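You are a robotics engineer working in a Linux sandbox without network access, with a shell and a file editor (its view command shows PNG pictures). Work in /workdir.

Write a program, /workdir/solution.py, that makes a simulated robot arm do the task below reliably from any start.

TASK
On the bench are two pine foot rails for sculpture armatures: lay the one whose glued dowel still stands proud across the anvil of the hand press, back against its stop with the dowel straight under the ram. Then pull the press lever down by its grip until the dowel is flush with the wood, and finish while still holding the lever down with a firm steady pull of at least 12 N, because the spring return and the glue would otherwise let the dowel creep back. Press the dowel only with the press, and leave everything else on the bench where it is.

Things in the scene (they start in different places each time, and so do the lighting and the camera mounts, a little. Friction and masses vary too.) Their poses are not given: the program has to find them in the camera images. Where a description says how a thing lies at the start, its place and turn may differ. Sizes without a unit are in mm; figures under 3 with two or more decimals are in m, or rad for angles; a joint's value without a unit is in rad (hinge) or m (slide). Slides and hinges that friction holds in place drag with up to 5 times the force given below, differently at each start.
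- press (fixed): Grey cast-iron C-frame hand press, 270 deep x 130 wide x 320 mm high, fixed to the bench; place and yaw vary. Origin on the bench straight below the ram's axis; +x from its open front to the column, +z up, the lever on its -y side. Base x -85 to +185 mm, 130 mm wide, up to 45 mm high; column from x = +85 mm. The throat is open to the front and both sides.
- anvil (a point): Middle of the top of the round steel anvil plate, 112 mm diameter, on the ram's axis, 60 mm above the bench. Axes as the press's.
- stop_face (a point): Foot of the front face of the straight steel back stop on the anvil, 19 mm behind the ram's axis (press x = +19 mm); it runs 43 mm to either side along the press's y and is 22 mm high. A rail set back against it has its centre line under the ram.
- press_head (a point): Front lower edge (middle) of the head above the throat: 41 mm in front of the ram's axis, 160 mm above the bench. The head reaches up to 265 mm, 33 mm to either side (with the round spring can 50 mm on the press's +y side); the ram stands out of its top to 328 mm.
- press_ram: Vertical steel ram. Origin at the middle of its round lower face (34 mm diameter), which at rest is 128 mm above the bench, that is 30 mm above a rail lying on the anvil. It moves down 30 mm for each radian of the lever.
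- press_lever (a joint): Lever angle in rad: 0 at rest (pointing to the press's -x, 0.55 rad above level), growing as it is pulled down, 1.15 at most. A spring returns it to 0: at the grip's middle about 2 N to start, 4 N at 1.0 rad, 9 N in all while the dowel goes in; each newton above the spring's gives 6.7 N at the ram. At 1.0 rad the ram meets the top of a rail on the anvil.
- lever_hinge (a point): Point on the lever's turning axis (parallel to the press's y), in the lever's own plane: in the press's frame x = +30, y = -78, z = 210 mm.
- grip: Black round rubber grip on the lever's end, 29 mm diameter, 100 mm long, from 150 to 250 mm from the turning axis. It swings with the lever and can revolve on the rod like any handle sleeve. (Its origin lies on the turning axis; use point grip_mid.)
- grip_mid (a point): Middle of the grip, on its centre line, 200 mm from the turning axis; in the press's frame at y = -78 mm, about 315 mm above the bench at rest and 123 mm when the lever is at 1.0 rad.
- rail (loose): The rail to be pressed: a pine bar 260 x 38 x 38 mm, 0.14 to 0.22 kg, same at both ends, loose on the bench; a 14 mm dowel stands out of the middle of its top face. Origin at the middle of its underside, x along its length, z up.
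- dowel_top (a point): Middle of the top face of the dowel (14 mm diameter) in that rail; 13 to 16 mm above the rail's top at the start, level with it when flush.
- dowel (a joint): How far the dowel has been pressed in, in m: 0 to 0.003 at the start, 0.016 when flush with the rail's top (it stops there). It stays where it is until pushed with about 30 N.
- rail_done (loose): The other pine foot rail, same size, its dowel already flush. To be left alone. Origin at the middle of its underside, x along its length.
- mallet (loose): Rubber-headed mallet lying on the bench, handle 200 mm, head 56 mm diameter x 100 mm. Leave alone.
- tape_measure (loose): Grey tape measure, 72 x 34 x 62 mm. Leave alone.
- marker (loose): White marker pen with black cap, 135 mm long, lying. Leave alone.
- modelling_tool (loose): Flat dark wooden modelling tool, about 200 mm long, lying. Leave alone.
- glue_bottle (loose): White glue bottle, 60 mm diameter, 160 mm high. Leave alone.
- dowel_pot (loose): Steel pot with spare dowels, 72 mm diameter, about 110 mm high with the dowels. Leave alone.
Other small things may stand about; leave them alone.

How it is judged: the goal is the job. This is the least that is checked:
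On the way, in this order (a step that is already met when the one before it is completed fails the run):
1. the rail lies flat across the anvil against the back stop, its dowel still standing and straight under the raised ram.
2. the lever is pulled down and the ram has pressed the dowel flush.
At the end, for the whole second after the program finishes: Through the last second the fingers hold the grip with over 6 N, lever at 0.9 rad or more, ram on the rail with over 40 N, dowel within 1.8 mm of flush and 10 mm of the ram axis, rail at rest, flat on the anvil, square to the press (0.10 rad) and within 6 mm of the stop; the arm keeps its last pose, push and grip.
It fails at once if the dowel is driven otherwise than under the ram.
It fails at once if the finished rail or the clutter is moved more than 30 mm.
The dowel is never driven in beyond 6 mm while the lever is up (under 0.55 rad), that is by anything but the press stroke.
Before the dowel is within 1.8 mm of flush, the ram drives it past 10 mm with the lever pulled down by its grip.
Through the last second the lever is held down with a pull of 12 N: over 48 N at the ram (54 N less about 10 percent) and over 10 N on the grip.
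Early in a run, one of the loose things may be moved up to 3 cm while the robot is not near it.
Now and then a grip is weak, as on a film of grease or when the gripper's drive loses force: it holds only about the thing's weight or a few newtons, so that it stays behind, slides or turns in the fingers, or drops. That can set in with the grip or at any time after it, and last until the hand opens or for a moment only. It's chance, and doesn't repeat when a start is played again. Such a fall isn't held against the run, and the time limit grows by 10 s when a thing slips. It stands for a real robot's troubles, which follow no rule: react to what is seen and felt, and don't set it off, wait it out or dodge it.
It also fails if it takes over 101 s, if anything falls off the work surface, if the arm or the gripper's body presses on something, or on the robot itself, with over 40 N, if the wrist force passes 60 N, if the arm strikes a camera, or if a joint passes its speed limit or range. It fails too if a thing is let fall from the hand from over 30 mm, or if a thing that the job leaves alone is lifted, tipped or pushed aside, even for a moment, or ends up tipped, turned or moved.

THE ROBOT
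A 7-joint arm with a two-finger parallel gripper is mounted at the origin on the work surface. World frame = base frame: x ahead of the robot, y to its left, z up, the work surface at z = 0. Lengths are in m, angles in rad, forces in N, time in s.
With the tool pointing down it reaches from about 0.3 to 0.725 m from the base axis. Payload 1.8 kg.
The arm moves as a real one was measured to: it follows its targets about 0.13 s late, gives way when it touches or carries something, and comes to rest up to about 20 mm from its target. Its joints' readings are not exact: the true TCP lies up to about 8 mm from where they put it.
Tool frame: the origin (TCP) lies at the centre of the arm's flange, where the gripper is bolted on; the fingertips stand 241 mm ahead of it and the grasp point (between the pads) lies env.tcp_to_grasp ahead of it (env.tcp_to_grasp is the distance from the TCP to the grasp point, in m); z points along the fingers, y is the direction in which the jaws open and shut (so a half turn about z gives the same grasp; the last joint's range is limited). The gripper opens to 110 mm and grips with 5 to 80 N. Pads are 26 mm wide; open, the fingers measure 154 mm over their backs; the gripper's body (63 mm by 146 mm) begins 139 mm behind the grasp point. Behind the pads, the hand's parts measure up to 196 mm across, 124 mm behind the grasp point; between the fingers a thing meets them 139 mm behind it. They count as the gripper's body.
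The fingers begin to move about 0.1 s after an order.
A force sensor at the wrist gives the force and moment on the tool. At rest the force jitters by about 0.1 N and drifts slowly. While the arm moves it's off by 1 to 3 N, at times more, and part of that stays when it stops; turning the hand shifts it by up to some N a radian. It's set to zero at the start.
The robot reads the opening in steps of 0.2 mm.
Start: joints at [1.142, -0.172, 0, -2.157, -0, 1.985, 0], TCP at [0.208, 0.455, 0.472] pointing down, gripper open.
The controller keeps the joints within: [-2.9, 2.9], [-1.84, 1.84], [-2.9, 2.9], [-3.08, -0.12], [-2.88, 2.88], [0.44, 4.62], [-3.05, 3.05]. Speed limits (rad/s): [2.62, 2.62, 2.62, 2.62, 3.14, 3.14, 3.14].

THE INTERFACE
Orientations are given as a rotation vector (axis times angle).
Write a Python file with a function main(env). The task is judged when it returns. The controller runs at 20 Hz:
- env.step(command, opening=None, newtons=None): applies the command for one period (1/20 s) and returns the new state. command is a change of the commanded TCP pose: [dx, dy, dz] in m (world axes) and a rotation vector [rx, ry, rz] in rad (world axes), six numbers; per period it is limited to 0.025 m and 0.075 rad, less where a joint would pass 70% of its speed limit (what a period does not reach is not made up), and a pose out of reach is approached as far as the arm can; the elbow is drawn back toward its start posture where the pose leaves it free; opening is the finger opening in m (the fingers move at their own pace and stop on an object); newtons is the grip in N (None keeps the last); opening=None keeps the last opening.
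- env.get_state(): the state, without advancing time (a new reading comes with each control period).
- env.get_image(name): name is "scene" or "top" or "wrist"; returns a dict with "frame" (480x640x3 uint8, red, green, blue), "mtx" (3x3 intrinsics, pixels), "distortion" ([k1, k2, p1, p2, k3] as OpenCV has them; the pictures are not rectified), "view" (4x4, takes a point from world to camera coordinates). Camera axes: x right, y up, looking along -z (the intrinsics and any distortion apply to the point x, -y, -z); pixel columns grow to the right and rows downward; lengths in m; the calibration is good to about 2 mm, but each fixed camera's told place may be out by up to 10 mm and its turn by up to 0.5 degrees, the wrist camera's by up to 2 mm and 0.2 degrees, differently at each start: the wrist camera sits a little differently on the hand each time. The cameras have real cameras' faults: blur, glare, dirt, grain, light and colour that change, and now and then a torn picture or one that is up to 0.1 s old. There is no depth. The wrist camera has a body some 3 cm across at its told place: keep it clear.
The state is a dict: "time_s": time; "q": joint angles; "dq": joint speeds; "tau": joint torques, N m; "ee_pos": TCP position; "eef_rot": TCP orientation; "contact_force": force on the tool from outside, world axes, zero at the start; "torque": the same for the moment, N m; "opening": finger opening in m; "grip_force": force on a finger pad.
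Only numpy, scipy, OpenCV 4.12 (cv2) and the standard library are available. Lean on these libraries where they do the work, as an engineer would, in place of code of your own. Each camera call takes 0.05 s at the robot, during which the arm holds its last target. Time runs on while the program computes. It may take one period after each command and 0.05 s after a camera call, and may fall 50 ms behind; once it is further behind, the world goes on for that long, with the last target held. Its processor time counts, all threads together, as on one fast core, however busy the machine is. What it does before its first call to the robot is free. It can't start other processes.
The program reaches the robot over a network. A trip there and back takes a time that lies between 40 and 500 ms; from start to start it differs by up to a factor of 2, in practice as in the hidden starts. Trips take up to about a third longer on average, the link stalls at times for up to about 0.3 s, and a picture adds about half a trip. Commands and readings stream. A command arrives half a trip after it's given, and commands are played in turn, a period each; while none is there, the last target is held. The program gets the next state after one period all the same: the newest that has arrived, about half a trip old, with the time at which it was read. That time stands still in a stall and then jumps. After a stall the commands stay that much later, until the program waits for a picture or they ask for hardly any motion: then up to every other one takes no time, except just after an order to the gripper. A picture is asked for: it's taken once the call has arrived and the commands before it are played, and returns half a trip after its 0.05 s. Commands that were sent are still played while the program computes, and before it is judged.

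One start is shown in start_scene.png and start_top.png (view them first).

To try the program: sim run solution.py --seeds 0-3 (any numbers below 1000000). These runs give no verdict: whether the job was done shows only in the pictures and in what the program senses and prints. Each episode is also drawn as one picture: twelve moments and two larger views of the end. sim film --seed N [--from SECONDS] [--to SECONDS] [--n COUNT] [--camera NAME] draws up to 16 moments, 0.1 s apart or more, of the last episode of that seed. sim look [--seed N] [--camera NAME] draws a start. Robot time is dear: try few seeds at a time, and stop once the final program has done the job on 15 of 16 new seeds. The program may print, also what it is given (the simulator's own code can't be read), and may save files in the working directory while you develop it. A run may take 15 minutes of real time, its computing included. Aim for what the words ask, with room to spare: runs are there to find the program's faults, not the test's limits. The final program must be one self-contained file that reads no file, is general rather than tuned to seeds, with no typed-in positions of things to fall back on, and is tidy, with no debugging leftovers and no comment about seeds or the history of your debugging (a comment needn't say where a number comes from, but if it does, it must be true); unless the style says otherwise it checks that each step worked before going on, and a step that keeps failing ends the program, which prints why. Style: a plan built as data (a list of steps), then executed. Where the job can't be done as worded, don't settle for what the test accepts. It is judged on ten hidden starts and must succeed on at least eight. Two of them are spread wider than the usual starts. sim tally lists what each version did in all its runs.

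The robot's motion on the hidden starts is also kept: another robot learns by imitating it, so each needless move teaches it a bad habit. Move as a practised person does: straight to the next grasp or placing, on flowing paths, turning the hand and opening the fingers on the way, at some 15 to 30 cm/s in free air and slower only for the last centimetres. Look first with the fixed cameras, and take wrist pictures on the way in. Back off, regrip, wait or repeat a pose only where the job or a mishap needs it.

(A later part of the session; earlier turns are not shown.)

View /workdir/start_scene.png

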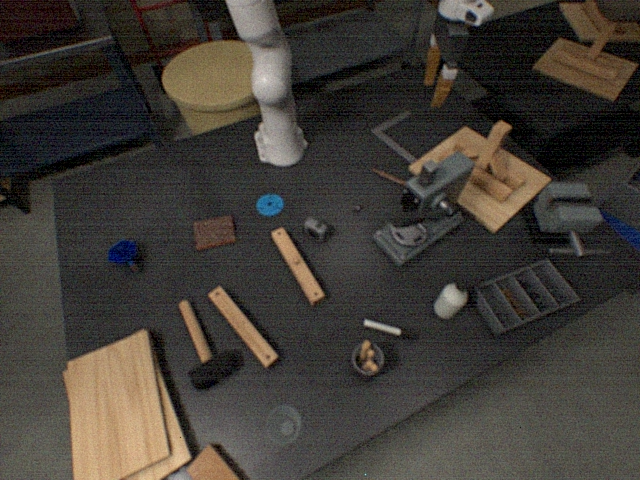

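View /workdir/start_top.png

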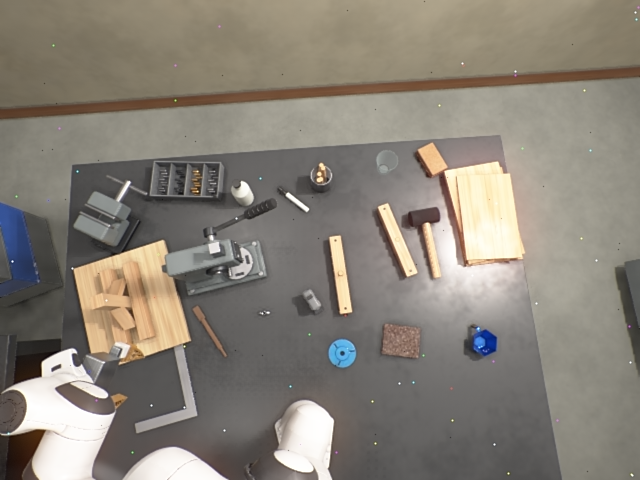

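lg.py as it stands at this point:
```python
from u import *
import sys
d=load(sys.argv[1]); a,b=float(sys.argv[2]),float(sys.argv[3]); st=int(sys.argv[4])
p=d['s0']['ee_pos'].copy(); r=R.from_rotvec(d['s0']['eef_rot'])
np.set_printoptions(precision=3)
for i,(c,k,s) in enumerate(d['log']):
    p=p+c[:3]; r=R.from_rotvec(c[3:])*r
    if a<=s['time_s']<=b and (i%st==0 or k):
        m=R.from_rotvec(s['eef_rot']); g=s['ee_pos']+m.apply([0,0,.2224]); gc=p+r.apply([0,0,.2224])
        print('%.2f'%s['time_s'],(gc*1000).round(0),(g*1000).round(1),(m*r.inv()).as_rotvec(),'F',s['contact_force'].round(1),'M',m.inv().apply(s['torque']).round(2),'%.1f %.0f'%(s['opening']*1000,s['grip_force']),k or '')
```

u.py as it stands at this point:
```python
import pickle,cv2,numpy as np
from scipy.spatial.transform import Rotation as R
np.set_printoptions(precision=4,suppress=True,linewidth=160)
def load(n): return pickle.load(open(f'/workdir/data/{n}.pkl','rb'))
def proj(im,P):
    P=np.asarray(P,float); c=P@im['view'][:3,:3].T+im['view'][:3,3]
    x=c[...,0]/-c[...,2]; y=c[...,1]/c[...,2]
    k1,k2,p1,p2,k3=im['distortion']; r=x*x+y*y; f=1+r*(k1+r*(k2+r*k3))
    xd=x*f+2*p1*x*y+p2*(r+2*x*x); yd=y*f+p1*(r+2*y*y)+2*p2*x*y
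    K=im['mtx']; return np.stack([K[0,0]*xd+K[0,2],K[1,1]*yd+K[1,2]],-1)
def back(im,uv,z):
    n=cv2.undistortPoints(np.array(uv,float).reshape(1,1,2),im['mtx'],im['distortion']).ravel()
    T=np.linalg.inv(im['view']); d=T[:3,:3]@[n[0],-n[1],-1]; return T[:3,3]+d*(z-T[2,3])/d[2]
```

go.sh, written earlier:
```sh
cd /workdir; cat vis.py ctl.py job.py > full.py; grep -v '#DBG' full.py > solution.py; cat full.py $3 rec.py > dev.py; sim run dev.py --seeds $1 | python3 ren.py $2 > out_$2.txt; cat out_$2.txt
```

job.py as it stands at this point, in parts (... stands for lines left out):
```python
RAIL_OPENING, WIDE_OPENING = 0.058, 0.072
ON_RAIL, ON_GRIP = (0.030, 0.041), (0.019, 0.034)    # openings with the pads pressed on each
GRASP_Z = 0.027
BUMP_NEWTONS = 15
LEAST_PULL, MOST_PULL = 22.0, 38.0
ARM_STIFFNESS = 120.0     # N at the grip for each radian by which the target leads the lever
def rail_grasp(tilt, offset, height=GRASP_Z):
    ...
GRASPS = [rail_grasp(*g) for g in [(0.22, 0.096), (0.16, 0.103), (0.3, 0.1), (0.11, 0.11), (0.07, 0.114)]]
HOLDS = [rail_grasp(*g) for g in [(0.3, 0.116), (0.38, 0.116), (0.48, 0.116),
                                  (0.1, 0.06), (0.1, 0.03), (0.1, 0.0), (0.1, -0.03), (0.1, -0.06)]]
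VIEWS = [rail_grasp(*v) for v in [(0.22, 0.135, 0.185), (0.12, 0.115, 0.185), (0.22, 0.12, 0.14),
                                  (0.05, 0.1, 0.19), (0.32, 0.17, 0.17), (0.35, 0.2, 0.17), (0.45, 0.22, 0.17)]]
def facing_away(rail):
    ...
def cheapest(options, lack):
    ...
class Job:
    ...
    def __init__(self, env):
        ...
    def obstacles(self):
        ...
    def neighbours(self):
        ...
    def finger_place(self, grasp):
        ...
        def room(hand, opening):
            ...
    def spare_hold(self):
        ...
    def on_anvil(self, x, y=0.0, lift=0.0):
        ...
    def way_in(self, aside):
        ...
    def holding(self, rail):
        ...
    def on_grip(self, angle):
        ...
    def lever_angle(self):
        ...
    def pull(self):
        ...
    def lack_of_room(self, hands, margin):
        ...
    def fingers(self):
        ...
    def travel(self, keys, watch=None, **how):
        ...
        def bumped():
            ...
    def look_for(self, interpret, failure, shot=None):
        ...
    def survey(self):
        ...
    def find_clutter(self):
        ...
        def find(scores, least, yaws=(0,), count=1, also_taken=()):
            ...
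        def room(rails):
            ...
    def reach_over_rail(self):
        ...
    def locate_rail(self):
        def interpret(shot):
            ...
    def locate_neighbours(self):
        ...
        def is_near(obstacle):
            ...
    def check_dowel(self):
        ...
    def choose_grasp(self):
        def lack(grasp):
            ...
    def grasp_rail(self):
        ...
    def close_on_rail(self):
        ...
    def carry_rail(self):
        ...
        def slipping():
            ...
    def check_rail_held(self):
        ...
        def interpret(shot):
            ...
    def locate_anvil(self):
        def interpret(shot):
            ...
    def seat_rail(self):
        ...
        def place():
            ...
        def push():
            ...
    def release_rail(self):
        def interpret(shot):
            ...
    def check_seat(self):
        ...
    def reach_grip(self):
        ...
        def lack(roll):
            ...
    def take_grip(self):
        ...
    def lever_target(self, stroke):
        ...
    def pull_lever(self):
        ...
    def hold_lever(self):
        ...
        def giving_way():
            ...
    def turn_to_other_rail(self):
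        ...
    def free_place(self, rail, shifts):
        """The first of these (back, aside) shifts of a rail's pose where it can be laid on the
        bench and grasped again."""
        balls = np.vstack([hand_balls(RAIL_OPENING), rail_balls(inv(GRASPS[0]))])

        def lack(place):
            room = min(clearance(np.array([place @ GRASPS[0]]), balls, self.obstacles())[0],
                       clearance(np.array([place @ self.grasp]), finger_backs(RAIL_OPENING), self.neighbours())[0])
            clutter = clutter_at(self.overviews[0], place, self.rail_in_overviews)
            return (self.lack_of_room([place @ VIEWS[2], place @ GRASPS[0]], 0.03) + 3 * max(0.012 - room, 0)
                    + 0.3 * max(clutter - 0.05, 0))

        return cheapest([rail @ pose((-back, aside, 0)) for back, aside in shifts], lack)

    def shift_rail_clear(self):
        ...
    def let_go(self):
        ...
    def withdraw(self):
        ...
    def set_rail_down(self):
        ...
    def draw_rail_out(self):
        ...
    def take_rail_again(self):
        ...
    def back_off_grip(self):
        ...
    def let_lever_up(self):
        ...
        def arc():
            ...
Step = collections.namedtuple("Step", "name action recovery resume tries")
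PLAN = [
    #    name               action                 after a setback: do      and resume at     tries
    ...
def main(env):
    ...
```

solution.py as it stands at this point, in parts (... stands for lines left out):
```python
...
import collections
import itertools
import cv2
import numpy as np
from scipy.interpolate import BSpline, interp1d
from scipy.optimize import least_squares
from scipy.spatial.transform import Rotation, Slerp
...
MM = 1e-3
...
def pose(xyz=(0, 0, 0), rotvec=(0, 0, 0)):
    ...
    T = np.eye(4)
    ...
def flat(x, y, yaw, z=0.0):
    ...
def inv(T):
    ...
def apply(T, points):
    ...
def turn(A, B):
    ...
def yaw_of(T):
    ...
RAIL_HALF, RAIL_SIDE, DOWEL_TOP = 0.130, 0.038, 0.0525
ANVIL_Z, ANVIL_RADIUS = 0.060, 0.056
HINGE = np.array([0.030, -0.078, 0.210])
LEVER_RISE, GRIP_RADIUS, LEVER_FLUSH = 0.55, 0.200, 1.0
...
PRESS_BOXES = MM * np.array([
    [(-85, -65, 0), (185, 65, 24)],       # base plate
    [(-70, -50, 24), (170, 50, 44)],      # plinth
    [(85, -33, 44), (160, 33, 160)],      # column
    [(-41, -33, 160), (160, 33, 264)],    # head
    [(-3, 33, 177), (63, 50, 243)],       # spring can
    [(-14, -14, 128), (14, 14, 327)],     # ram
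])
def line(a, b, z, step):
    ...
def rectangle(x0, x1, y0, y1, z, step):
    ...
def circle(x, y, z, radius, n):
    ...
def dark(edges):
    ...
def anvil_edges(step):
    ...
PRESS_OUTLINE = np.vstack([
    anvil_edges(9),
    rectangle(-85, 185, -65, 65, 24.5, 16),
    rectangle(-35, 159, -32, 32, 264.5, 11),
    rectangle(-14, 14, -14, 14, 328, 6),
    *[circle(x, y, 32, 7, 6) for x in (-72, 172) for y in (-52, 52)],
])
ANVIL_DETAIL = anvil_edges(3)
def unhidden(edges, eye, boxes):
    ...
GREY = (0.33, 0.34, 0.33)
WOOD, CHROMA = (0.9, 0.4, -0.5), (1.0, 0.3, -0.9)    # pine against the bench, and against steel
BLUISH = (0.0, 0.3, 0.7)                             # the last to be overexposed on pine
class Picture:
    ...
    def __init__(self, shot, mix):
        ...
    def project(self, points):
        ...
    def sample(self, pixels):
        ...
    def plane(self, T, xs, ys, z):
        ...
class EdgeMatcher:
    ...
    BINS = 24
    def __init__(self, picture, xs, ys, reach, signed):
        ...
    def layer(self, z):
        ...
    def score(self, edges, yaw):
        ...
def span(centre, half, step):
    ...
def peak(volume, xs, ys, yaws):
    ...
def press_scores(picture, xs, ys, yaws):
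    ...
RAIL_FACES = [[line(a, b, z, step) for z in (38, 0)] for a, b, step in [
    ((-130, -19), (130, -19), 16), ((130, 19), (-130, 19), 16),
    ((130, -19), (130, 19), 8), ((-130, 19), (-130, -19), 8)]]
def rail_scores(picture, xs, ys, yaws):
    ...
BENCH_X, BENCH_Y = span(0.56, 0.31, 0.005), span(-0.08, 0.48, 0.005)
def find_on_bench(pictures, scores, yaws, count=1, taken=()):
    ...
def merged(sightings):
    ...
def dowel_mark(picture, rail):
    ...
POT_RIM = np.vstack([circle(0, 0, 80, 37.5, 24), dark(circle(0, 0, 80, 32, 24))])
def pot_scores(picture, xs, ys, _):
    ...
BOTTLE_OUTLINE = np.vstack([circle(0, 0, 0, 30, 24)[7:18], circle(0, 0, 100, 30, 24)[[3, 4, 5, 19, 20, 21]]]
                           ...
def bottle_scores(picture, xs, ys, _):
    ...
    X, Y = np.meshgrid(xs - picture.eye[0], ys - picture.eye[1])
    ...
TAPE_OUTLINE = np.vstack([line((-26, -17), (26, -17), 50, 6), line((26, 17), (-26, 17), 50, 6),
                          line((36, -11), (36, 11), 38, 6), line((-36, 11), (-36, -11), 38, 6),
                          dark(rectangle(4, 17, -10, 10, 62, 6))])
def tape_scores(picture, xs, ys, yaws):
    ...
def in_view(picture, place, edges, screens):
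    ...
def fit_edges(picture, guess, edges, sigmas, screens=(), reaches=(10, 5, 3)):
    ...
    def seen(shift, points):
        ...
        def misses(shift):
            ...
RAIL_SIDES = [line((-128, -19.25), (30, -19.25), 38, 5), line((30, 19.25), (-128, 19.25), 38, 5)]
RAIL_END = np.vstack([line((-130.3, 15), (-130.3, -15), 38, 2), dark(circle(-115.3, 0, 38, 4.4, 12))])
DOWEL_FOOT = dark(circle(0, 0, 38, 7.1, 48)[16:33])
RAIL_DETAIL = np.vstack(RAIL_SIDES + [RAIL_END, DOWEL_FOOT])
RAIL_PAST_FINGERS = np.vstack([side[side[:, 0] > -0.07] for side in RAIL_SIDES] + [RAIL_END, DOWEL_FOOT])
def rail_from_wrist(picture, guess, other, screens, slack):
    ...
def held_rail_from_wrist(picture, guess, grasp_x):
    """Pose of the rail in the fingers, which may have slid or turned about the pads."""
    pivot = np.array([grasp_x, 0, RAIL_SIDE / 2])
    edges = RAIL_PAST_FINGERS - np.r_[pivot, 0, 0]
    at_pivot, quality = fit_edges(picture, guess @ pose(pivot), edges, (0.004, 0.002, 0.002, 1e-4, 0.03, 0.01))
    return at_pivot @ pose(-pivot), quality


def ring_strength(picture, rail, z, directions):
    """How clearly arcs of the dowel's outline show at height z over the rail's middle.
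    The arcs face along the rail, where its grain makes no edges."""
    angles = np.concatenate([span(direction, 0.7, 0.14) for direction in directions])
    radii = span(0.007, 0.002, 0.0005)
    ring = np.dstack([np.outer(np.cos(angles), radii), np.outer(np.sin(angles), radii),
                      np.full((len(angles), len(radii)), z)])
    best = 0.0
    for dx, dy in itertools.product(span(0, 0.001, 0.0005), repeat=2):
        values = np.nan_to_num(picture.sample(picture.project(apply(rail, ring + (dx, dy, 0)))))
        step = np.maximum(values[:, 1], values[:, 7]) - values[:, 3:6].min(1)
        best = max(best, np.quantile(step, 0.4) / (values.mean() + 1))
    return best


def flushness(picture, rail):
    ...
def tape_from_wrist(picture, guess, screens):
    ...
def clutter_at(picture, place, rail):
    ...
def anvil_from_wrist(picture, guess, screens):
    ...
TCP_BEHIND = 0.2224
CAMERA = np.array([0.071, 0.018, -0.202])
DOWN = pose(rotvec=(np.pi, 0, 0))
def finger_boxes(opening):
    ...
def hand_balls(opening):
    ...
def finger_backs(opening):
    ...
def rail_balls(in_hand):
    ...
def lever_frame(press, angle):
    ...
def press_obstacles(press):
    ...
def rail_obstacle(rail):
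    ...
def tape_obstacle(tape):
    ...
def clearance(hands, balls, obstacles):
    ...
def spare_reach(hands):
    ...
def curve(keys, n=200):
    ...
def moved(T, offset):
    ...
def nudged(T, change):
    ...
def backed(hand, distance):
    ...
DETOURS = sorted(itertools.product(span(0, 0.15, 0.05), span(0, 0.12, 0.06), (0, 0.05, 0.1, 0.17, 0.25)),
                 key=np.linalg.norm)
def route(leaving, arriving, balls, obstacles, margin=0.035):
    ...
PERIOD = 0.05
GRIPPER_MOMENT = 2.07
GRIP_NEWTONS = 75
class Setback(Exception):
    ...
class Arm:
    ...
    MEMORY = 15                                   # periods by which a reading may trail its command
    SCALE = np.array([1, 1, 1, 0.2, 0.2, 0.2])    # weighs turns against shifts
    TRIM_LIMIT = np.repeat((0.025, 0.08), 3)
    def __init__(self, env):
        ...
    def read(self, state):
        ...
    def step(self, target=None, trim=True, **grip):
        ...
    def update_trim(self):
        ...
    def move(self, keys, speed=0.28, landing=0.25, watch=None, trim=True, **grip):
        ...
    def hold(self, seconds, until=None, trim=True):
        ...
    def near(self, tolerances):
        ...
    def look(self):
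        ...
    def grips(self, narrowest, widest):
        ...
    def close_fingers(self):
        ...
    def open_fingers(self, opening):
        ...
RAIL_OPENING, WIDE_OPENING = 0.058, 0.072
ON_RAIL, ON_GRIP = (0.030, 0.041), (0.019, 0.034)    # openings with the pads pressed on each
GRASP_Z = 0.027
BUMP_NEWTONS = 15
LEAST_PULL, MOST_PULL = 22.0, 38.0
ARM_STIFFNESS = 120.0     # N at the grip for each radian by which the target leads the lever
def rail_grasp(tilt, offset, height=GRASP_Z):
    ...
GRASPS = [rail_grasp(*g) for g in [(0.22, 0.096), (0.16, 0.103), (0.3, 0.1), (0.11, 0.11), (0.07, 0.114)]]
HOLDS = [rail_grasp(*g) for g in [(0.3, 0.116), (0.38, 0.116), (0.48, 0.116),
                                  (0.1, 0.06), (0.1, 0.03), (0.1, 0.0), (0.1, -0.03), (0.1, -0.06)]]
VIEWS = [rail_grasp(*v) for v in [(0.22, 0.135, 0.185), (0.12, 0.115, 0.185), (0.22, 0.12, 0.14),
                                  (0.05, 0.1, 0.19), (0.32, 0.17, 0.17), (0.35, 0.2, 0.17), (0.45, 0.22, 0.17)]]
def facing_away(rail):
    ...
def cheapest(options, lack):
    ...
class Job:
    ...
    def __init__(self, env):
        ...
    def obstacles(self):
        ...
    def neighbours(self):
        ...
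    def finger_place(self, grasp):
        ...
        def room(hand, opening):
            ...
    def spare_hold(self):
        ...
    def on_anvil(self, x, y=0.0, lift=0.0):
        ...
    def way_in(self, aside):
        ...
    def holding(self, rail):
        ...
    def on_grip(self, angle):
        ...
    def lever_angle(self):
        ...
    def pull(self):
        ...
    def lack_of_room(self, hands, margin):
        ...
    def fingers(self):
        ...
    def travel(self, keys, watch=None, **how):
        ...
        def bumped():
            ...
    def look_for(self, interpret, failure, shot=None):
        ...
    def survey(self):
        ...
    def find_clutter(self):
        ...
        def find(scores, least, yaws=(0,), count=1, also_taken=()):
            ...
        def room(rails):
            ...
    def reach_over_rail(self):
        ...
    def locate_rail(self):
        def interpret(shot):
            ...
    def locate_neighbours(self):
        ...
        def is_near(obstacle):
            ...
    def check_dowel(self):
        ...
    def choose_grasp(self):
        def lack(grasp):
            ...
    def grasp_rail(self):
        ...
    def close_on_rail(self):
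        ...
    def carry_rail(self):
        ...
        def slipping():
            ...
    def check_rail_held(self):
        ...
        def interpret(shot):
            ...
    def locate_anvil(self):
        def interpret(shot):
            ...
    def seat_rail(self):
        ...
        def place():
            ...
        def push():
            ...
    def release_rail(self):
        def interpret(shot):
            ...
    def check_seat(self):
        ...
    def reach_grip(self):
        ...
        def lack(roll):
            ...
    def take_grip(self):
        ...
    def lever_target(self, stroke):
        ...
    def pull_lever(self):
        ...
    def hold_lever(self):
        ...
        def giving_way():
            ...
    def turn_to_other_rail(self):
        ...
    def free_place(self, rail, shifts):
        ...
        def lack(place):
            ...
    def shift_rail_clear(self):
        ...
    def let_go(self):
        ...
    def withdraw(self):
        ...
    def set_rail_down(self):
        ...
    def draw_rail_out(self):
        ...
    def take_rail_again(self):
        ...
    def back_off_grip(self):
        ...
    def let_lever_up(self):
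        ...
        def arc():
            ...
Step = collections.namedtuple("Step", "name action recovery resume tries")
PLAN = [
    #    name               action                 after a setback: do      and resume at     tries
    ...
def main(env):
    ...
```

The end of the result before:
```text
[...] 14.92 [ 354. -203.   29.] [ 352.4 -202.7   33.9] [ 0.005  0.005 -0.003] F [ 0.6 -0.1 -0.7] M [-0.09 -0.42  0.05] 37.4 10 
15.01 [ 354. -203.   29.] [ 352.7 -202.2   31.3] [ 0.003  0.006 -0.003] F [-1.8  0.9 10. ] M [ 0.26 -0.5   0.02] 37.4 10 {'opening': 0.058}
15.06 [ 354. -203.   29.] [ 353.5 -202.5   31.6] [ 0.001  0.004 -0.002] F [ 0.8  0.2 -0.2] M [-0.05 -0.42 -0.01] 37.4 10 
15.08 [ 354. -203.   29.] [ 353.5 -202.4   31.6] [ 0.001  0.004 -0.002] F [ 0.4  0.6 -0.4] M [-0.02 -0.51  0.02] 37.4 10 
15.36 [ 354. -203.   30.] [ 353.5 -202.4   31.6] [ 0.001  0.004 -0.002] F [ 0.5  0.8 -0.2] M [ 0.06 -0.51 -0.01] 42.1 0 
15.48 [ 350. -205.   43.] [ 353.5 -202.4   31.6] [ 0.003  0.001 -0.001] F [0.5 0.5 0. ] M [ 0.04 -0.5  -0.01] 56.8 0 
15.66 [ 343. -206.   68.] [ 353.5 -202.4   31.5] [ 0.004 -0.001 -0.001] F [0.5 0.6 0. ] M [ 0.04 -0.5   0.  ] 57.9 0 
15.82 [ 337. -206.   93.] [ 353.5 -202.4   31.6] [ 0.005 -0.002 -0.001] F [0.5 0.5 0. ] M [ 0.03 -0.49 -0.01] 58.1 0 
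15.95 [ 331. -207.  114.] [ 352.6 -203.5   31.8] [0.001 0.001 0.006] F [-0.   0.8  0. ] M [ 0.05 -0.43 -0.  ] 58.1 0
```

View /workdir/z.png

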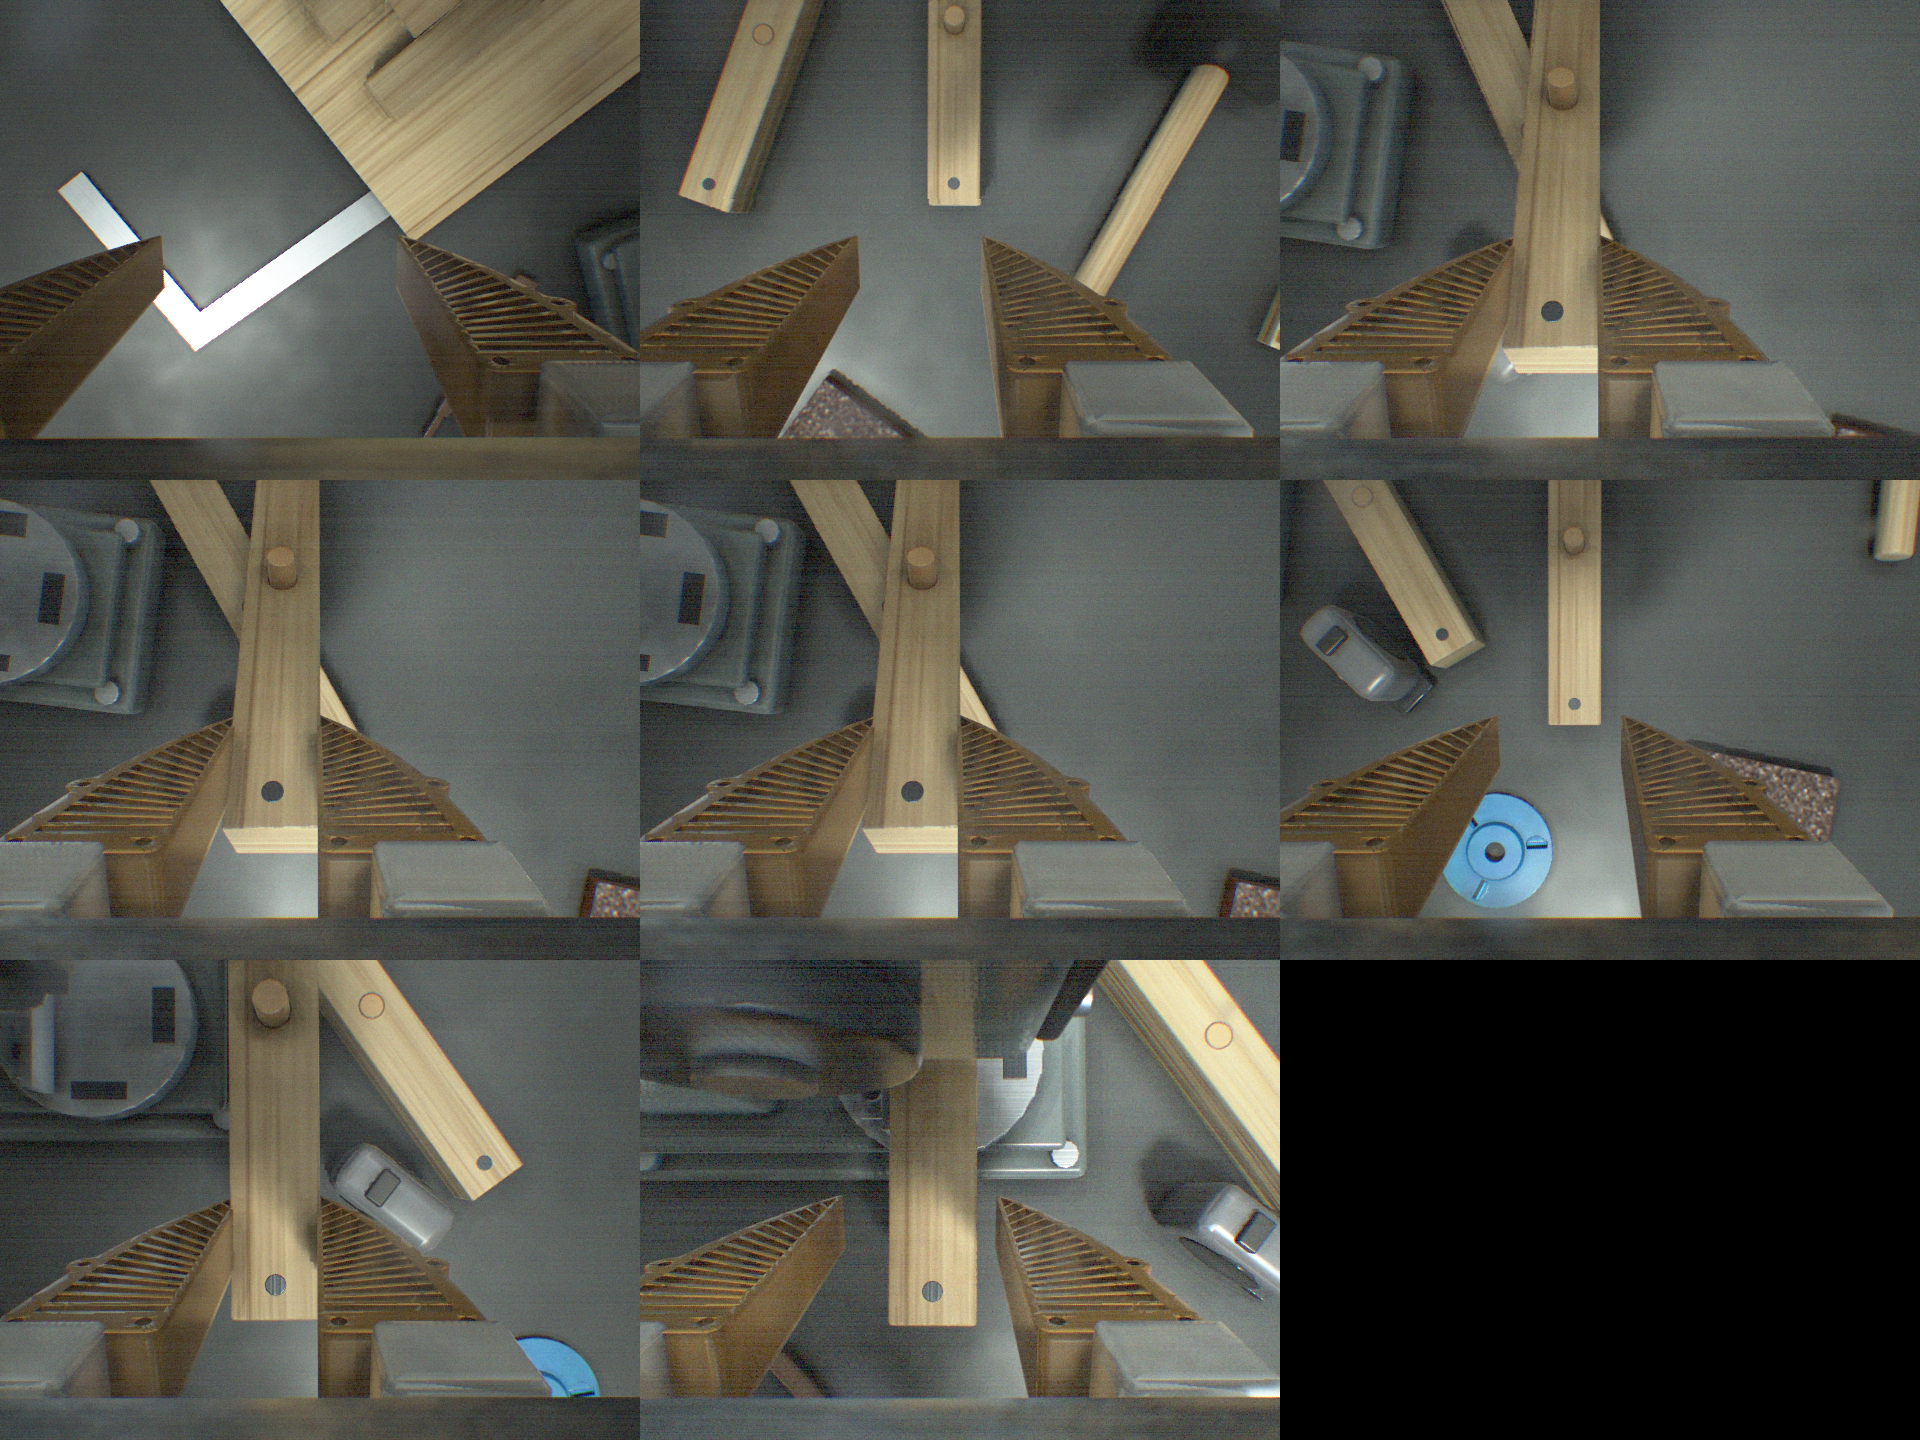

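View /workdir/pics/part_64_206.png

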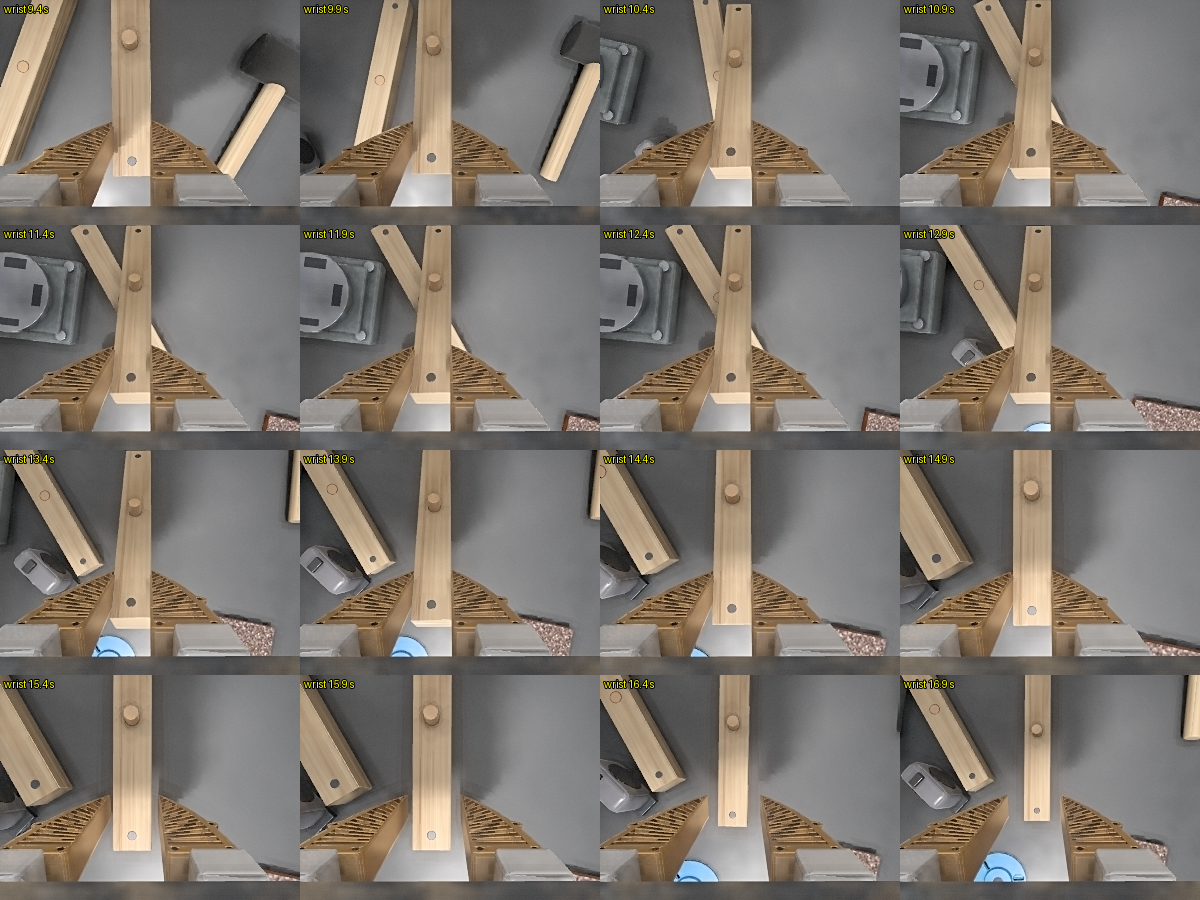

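```bash
cd /workdir && python3 - <<'E'
j=open('job.py').read()
j=j.replace('''        bench and grasped again."""''','''        bench and grasped again, without its far end sweeping anything on the way."""''')
j=j.replace('''            room = min(clearance(np.array([place @ GRASPS[0]]), balls, self.obstacles())[0],
                       clearance(np.array([place @ self.grasp]), finger_backs(RAIL_OPENING), self.neighbours())[0])
''','''            way = np.linspace(rail, place, 5)[1:]
            room = min(clearance(np.array([place @ GRASPS[0]]), balls, self.obstacles())[0],
                       clearance(np.array([place @ self.grasp]), finger_backs(RAIL_OPENING), self.neighbours())[0],
                       clearance(way, far_end, self.obstacles()).min())
''')
j=j.replace('''        balls = np.vstack([hand_balls(RAIL_OPENING), rail_balls(inv(GRASPS[0]))])

        def lack(place):''','''        balls = np.vstack([hand_balls(RAIL_OPENING), rail_balls(inv(GRASPS[0]))])
        far_end = np.array([(0.1, 0, RAIL_SIDE / 2, 0.01)])

        def lack(place):''')
open('job.py','w').write(j)
E
(echo "START,LAST,MASK=24,3,1"; cat weak2.py) > ex.py; bash go.sh 206 k ex.py | sed -n '/carry rail/,$p'; sim tally | tail -2
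```

```text
    8.3 carry rail
       FAULT
      held [-0.0938  0.0021  0.0315] [ 0.0003 -0.0009 -0.0055] [-0.      0.0184  0.0122]
        the rail has slipped in the fingers 0.4
      held [-0.0939  0.002   0.0311] [-0.0003 -0.001  -0.0072] [-0.      0.0407  0.0114]
        the rail has slipped in the fingers 0.44
      held [-0.0942  0.0012  0.0303] [ 0.     -0.0009 -0.0063] [-0.      0.0389  0.0036]
        the rail has slipped in the fingers 0.38
    Setback at 'carry rail': the rail has slipped in the fingers.
      down False [-0.04 -0.  ]
    15.9 reach rail
    16.8 locate rail
        the rail is not where it was seen 0.99
      rail [-0.0048 -0.0053 -0.0032] 0.05920504973571662
    17.3 locate others
    17.3 check dowel
      flushness 0.12432814
    17.3 choose grasp
      grasp [4] 0.08035982130608195 0.005
      finger room 0.0021238162975883764
    17.3 grasp rail
      grasp err [-0.0034  0.0012 -0.0038] [-0.0012  0.0062 -0.0022] [ 0.5214  0.8342 -0.3912]
    19.5 carry rail
      minload 0.0463714923588371
    20.9 check hold
      held [-0.118   0.0001  0.0265] [ 0.0005  0.0017 -0.0007] [ 0.     -0.0005  0.0157]
        the rail has slipped in the fingers 1.0
      droop -0.006926532791478351
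    21.3 locate anvil
        the anvil is not to be seen 0.99
      anvil [ 0.0058 -0.0085  0.0022] [ 0.     -0.      0.0077]
    21.3 seat rail
      at [-0.0027 -0.0133  0.0025] [ 0.1717  0.7045 -2.6054] -0.2356550416518699
      seat [ 0.0018 -0.      0.0037] [ 0.0937 -1.071  -1.8344] 2.3041241101590693 [-0.4959  0.0963 -0.1662] [ 0.0006  0.0021 -0.0036]
    23.7 release rail
        the rail is not to be seen on the anvil 0.97
      placed [ 0.0024 -0.0005 -0.0024] -0.005377435928338349
    24.4 check seat
    Rail seated: dowel 2.4 mm from the ram's axis, 0.005 rad off square.
    24.4 reach grip
      grip err 0 [-0.0056 -0.007  -0.0053] [0.0188 0.0308 0.0031] [-0.3266 -0.2713 -0.0384]
    28.0 take grip
    28.6 pull lever
      pulls 6.436668333536129 1.2208593559380312
    31.5 hold lever
    Dowel flush; holding the lever at 1.00 rad with 25 N.
seed 206 drawn, picture: /workdir/pics/film_118_206.png
1 run
version 18, dev.py: 1 runs, on seeds 206; peak wrist force 26 N, highest fall 6 mm, largest shift of a thing to be left alone 110 mm
The program as it stands hasn't run.
```

```bash
cd /workdir && sim film --seed 206 --from 9.7 --to 15.7 --n 16 --camera wrist; python3 lg.py k206 9.6 12 1
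```

View /workdir/pics/part_66_206.png

```text
picture: /workdir/pics/part_66_206.png
9.60 [ 454. -238.  158.] [ 500.3 -304.   124.3] [-0.003  0.001  0.14 ] F [ 1.7 -0.5 -1.1] M [-0.16 -0.77  0.01] 35.7 75 
9.65 [ 450. -230.  159.] [ 497.4 -298.6  128.6] [-0.     0.001  0.141] F [ 1.  -0.7 -1.4] M [-0.19 -0.77  0.01] 35.7 75 
9.71 [ 446. -220.  160.] [ 492.7 -290.6  132.5] [0.004 0.004 0.139] F [ 1.8 -0.7 -2.9] M [-0.14 -0.79  0.01] 35.7 75 {'newtons': 5}
9.76 [ 442. -211.  160.] [ 488.1 -282.6  135.4] [0.009 0.007 0.137] F [ 0.4 -1.6 -2.6] M [-0.1  -0.83  0.01] 35.7 75 
9.79 [ 438. -202.  160.] [ 484.8 -277.   137.2] [0.012 0.01  0.141] F [ 1.1  0.4 -1.9] M [-0.1  -0.8   0.01] 35.7 75 
9.84 [ 434. -192.  159.] [ 479.7 -268.1  139.9] [0.016 0.014 0.139] F [ 0.5  0.4 -3.2] M [-0.1  -0.81  0.02] 35.7 75 {'newtons': 75}
9.92 [ 430. -183.  158.] [ 472.2 -254.1  143.9] [0.022 0.018 0.128] F [ 0.5  1.2 -1.8] M [ 0.02 -0.65 -0.04] 37.6 5 
9.97 [ 427. -173.  158.] [ 467.1 -243.1  147.1] [0.025 0.018 0.123] F [ 0.2  0.9 -2. ] M [-0.09 -0.59  0.02] 37.8 5 
10.03 [ 423. -164.  157.] [ 462.4 -231.9  149.7] [0.026 0.017 0.118] F [ 1.7  0.5 -0.6] M [-0.12 -0.5   0.  ] 37.8 5 
10.08 [ 420. -154.  156.] [ 457.4 -222.   150.7] [0.027 0.02  0.118] F [-1.1  2.3 -2.4] M [-0.03 -0.89  0.04] 35.7 75 
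10.12 [ 416. -144.  154.] [ 453.9 -215.3  150.6] [0.029 0.022 0.121] F [-1.3  0.2 -1.3] M [-0.21 -1.02  0.04] 35.7 75 
10.12 [ 413. -135.  153.] [ 453.1 -213.6  150.6] [0.029 0.023 0.131] F [-1.7  1.1 -1.2] M [-0.1  -0.86  0.01] 35.7 75 
10.18 [ 409. -125.  151.] [ 448.7 -203.7  150.5] [0.03  0.023 0.129] F [-0.4 -0.4 -1.5] M [-0.12 -0.71  0.02] 35.7 75 
10.28 [ 406. -115.  150.] [ 439.7 -183.   149.2] [0.031 0.024 0.112] F [ 0.5  0.3 -1.1] M [-0.12 -0.72  0.02] 35.7 75 
10.31 [ 403. -106.  148.] [ 437.7 -178.5  148.8] [0.031 0.025 0.119] F [-0.3  1.4 -2.1] M [-0.13 -0.73  0.02] 35.7 75 
10.36 [399. -96. 147.] [ 433.8 -169.6  147.9] [0.032 0.026 0.118] F [ 0.   1.3 -1.9] M [-0.17 -0.71  0.04] 35.7 75 
10.43 [396. -86. 145.] [ 428.8 -158.   146.6] [0.032 0.028 0.114] F [ 0.4  1.4 -2.3] M [-0.08 -0.71  0.04] 35.7 75 
10.47 [393. -76. 143.] [ 425.3 -149.7  145.5] [0.031 0.029 0.116] F [ 1.   1.1 -1.1] M [-0.15 -0.67  0.03] 35.7 75 
10.53 [389. -67. 142.] [ 421.8 -141.6  144.4] [0.031 0.031 0.116] F [ 0.4 -0.2 -2.4] M [-0.21 -0.68  0.03] 35.7 75 
10.57 [386. -57. 140.] [ 418.5 -133.4  143.1] [0.03  0.033 0.116] F [-0.   0.1 -2.3] M [-0.22 -0.63  0.04] 35.7 75 
10.62 [383. -47. 138.] [ 415.3 -124.8  141.9] [0.029 0.034 0.116] F [ 0.9 -0.7 -1.9] M [-0.24 -0.58  0.05] 35.7 75 
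10.66 [380. -37. 136.] [ 413.1 -118.8  141. ] [0.028 0.036 0.12 ] F [ 0.2 -1.9 -2.2] M [-0.25 -0.6   0.06] 35.7 75 
10.71 [377. -28. 134.] [ 409.7 -109.6  139.5] [0.026 0.038 0.119] F [ 0.3 -1.5 -1.7] M [-0.23 -0.54  0.07] 35.7 75 
10.78 [375. -20. 132.] [404.6 -95.3 137.2] [0.021 0.042 0.111] F [ 1.  -2.2 -2. ] M [-0.17 -0.51  0.03] 35.7 75 
10.83 [372. -12. 130.] [401.  -85.7 135.6] [0.017 0.044 0.109] F [ 0.4  0.2 -1.4] M [-0.13 -0.48  0.04] 35.7 75 
10.88 [370.  -5. 129.] [397.3 -75.9 134.1] [0.012 0.047 0.106] F [ 1.5 -1.5 -0.1] M [-0.19 -0.49  0.06] 35.7 75 
10.93 [368.   1. 128.] [394.5 -67.6 132.8] [0.01  0.047 0.103] F [ 2.2 -2.7  0.1] M [-0.82 -0.26  0.2 ] 35.7 75
```

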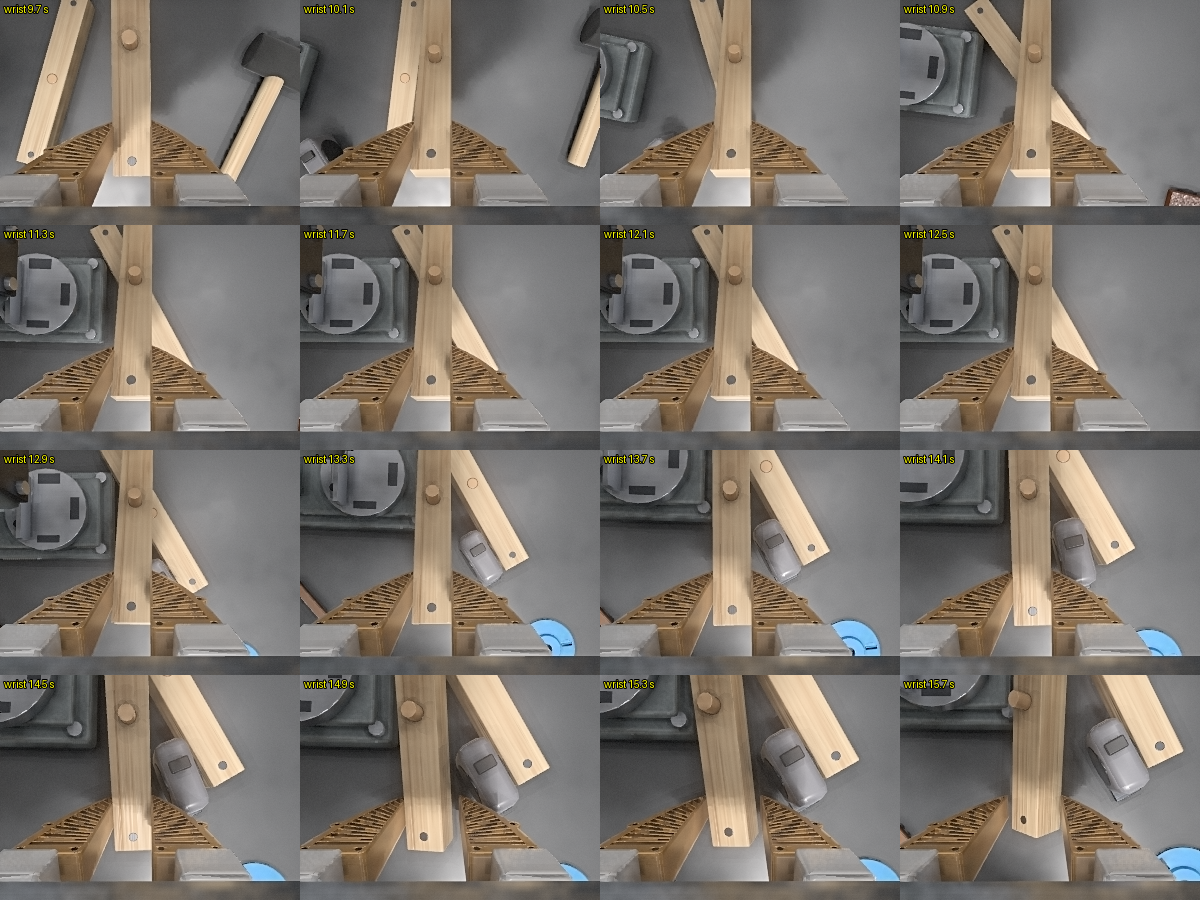

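```bash
cd /workdir && for L in 1 2; do (echo "START,LAST,MASK=30,$L,1"; cat weak2.py) > ex.py; bash go.sh 206 k$L ex.py | sed -n '/carry rail/,$p'; done; sim tally | tail -3
```

```text
    8.4 carry rail
       FAULT
      minload 0.2550606704166202
    11.4 check hold
      held [-0.0942  0.0002  0.0275] [-0.001   0.     -0.0063] [-0.      0.0715  0.0018]
        the rail has slipped in the fingers 0.96
      droop 0.08571565683579721
    12.0 locate anvil
        the anvil is not to be seen 0.98
      anvil [ 0.0045 -0.0092  0.0037] [ 0.     -0.      0.0106]
    12.0 seat rail
      at [-0.0031 -0.0127  0.0066] [ 0.1977  0.5584 -2.1965] 0.07078330521554058
      seat [-0.001   0.0008 -0.0007] [ 0.9105 -0.5329 -2.3   ] 2.0613355588272495 [-0.4138  0.0021 -0.2549] [ 0.0039 -0.0031 -0.005 ]
    15.0 release rail
        the rail is not to be seen on the anvil 0.97
      placed [ 0.0001 -0.0001 -0.0024] -0.012878168350692061
    15.9 check seat
    Rail seated: dowel 0.2 mm from the ram's axis, 0.013 rad off square.
    15.9 reach grip
      grip err 0 [-0.0058 -0.0082 -0.0063] [ 0.0237  0.0256 -0.002 ] [ 0.8624 -0.5284 -0.0607]
    19.4 take grip
    19.9 pull lever
      pulls 6.9079195574669985 1.2194677436531738
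    22.7 hold lever
    Dowel flush; holding the lever at 0.99 rad with 25 N.
seed 206 drawn, picture: /workdir/pics/film_119_206.png
1 run
    8.3 carry rail
       FAULT
      minload 0.23123412640329793
    11.3 check hold
      held [-0.0948  0.0002  0.028 ] [-0.0097 -0.0002 -0.0257] [-0.      0.2827  0.0008]
        the rail has slipped in the fingers 0.71
      held [-0.0961  0.0001  0.0269] [-0.0012  0.0001 -0.0117] [-0.      0.1331  0.0022]
        the rail has slipped in the fingers 0.55
      held [-0.095   0.0003  0.0278] [-0.0082 -0.0001 -0.0235] [-0.      0.2595  0.0019]
        the rail has slipped in the fingers 0.65
      droop 0.2967246852829602
    Setback at 'check hold': the rail has turned in the fingers.
      down True [ 0.0035 -0.    ]
    18.8 reach rail
    19.7 locate rail
        the rail is not where it was seen 0.98
      rail [ 0.0035 -0.0014 -0.0008] -0.008794102272378555
    20.2 locate others
    20.2 check dowel
      flushness 0.08333919
    20.2 choose grasp
      grasp [0] 0.19028337536006565 0.005
      finger room 0.0930103984087143
    20.2 grasp rail
      grasp err [ 0.0001 -0.0025 -0.0055] [-0.0024  0.0048 -0.0066] [0.3711 0.3377 0.2442]
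    22.9 carry rail
      minload 0.23123412640329793
    26.0 check hold
      held [-0.0979  0.0001  0.0324] [-0.0012 -0.0007 -0.0011] [-0.      0.0087 -0.0055]
        the rail has slipped in the fingers 1.0
      droop 0.004568163289372674
    26.5 locate anvil
        the anvil is not to be seen 1.0
      anvil [ 0.0048 -0.009   0.0038] [ 0.     -0.      0.0101]
    26.5 seat rail
      at [-0.003  -0.0198  0.0071] [ 0.2087  0.4793 -1.879 ] -0.10539102512120521
      seat [-0.0004  0.0008 -0.001 ] [ 0.69   -0.1953 -1.7271] 1.5493329673381433 [-0.3343  0.0243 -0.08  ] [ 0.015   0.001  -0.0086]
    29.5 release rail
        the rail is not to be seen on the anvil 0.96
      placed [-0.0008 -0.0001 -0.0028] -0.019371143932580718
    30.3 check seat
    Rail seated: dowel 0.8 mm from the ram's axis, 0.019 rad off square.
    30.3 reach grip
      grip err 0 [-0.0052 -0.0092 -0.0064] [0.021  0.0239 0.0019] [ 0.7978 -0.8573  0.5584]
    33.8 take grip
    34.3 pull lever
      pulls 6.269057048840018 1.2202408615892057
    37.1 hold lever
    Dowel flush; holding the lever at 0.99 rad with 25 N.
seed 206 drawn, picture: /workdir/pics/film_120_206.png
1 run
version 19, dev.py: 1 runs, on seeds 206; peak wrist force 26 N, highest fall 1 mm, largest shift of a thing to be left alone 0 mm
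version 20, dev.py: 1 runs, on seeds 206; peak wrist force 26 N, highest fall 0 mm, largest shift of a thing to be left alone 0 mm
The program as it stands hasn't run.
```

```bash
cd /workdir && python3 - <<'E'
c=open('ctl.py').read()
old=c[c.index("    at_pivot, quality = fit_edges(picture, guess @ pose(pivot)"):c.index("def ring_strength")]
c=c.replace(old,'''    fits = [fit_edges(picture, guess @ pose(pivot, (0, droop, 0)), edges, (0.004, 0.002, 0.002, 1e-4, 0.03, 0.01))
            for droop in (0, 0.22)]
    at_pivot, quality = fits[1] if fits[1][1] > fits[0][1] + 0.1 else fits[0]
    return at_pivot @ pose(-pivot), quality


''')
open('ctl.py','w').write(c)
E
cat vis.py ctl.py job.py > full.py; grep -v '#DBG' full.py > solution.py; python3 -m pyflakes solution.py; awk 'length>118' solution.py
python3 - <<'E'
from u import *
from full import *
import time
for n,ks in (('k2206',(2,3,4,6)),('k1206',(2,)),('j202',(2,)),('j327',(2,)),('h104',(2,3)),('k206',(2,))):
    d=load(n); W=[p[1] for p in d['pics'] if p[0]=='wrist']; s=d['s0']
    M=W[0]['view']@pose(s['ee_pos'],s['eef_rot'])@pose((0,0,.2224))
    for k in ks:
        g=inv(W[k]['view'])@M@inv(rail_grasp(.22,.096,.03)); t=time.process_time()
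        r,q=held_rail_from_wrist(Picture(W[k],CHROMA),g,-.096); print(n,k,turn(np.eye(4),inv(g)@r),round(q,2),round(time.process_time()-t,3))
E
sed -n '/def check_rail_held/,/def locate_anvil/p;/def free_place/,/def draw_rail_out/p' solution.py
```

```text
k2206 2 [-0.0002  0.284  -0.0017] 0.91 0.035
k2206 3 [-0.0002  0.286  -0.0015] 0.93 0.033
k2206 4 [-0.      0.2724 -0.0022] 0.86 0.03
k2206 6 [-0.      0.0095 -0.0048] 1.0 0.027
k1206 2 [-0.      0.0715  0.0009] 0.96 0.036
j202 2 [ 0.     -0.0137  0.0246] 0.97 0.033
j327 2 [-0.      0.0077  0.0033] 0.99 0.031
h104 2 [-0.0005  0.2991 -0.0041] 0.87 0.036
h104 3 [-0.0006  0.3959 -0.0054] 0.99 0.031
k206 2 [-0.      0.0124  0.0051] 0.37 0.053
    def check_rail_held(self):
        self.droop = np.inf
        if not self.arm.grips(*ON_RAIL):
            raise Setback("the fingers have lost their hold on the rail")

        def interpret(shot):
            guess = self.arm.hand @ self.in_hand
            rail, quality = held_rail_from_wrist(Picture(shot, CHROMA), guess, inv(self.in_hand)[0, 3])
            return inv(self.arm.hand) @ rail, quality

        in_hand = self.look_for(interpret, "the rail has slipped in the fingers")
        droop = turn(inv(in_hand), self.grasp)[1]
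        # A small droop is made up for by leaning the hand further. Where the arm cannot lean so
        # far, the rail lands on the anvil's far edge and settles when it is let go.
        hands = np.array([self.way_in(self.aside)[0], self.on_anvil(0)]) @ inv(in_hand)
        sag = droop if droop > 0.05 and spare_reach(hands).min() < -0.008 else 0.0
        if not -0.07 < droop < 0.15 or sag > 0.1:
            self.droop = abs(droop)
            raise Setback("the rail has turned in the fingers")
        self.in_hand = in_hand @ pose((0, 0, -ANVIL_RADIUS * sag), (0, -sag, 0))

    def locate_anvil(self):
    def free_place(self, rail, shifts):
        """The first of these (back, aside) shifts of a rail's pose where it can be laid on the
        bench and grasped again, without its far end sweeping anything on the way."""
        balls = np.vstack([hand_balls(RAIL_OPENING), rail_balls(inv(GRASPS[0]))])
        far_end = np.array([(0.1, 0, RAIL_SIDE / 2, 0.01)])

        def lack(place):
            way = np.linspace(rail, place, 5)[1:]
            room = min(clearance(np.array([place @ GRASPS[0]]), balls, self.obstacles())[0],
                       clearance(np.array([place @ self.grasp]), finger_backs(RAIL_OPENING), self.neighbours())[0],
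                       clearance(way, far_end, self.obstacles()).min())
            clutter = clutter_at(self.overviews[0], place, self.rail_in_overviews)
            return (self.lack_of_room([place @ VIEWS[2], place @ GRASPS[0]], 0.03) + 3 * max(0.012 - room, 0)
                    + 0.3 * max(clutter - 0.05, 0))

        return cheapest([rail @ pose((-back, aside, 0)) for back, aside in shifts], lack)

    def shift_rail_clear(self):
        """Move the rail, held wherever there is room, to where it can be grasped properly."""
        arm, self.grasp = self.arm, self.spare_hold()
        place = self.free_place(self.rail, itertools.product((0.06, 0.09, 0.12, 0.15, 0), (0, -0.03, 0.03)))
        self.grasp_rail()
        goal = moved(self.holding(place), (0, 0, -0.002))
        self.travel([arm.target, moved(arm.target, (0, 0, 0.025)), moved(goal, (0, 0, 0.025)), goal], speed=0.12)
        arm.hold(0.3)
        self.rail = place
        self.let_go()

    def let_go(self):
        arm = self.arm
        if arm.opening < RAIL_OPENING - 0.004:
            arm.open_fingers(RAIL_OPENING)
        arm.move([arm.target, backed(arm.target, max(0.14 - arm.target[2, 3], 0.03))], speed=0.18)

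    def withdraw(self):
        """Out of the fixed cameras' way."""
        self.let_go()
        self.travel(route([self.arm.target], [self.home], hand_balls(WIDE_OPENING), self.obstacles(), 0.045))

    def set_rail_down(self):
        """A rail that is held firmly again goes back to where it lay; one that hangs is laid
        on the nearest free place."""
        arm = self.arm
        if self.droop < 0.3:
            keys = [moved(key, (0, 0, 0.23 * self.droop)) for key in [arm.target] + self.lift[:0:-1]]
            balls = np.vstack([hand_balls(RAIL_SIDE), rail_balls(self.in_hand)])
            self.travel(route([arm.target, keys[0]], keys[1:], balls, self.obstacles()), speed=0.2)
        here = arm.target @ self.in_hand
        here = flat(here[0, 3], here[1, 3], yaw_of(here), self.rail[2, 3])
        if arm.opening > ON_RAIL[0]:
            shifts = sorted(itertools.product((0, 0.04, 0.08), span(0, 0.14, 0.02)), key=np.linalg.norm)
            near_origin = np.linalg.norm(here[:2, 3] - self.rail[:2, 3]) < 0.08
            here = self.rail if near_origin else self.free_place(here, shifts)
            goal, before = self.holding(here), arm.force
            above = moved(goal, (0, 0, arm.target[2, 3] - goal[2, 3]))
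            arm.move([arm.target, above], speed=0.15)
            # A light grip lets the rail turn level as it lands.
            arm.move([above, goal], speed=0.1, newtons=10, watch=lambda: arm.force[2] - before[2] > 8)
            arm.hold(0.3, trim=False)
        self.rail = here
        self.let_go()

    def draw_rail_out(self):
```

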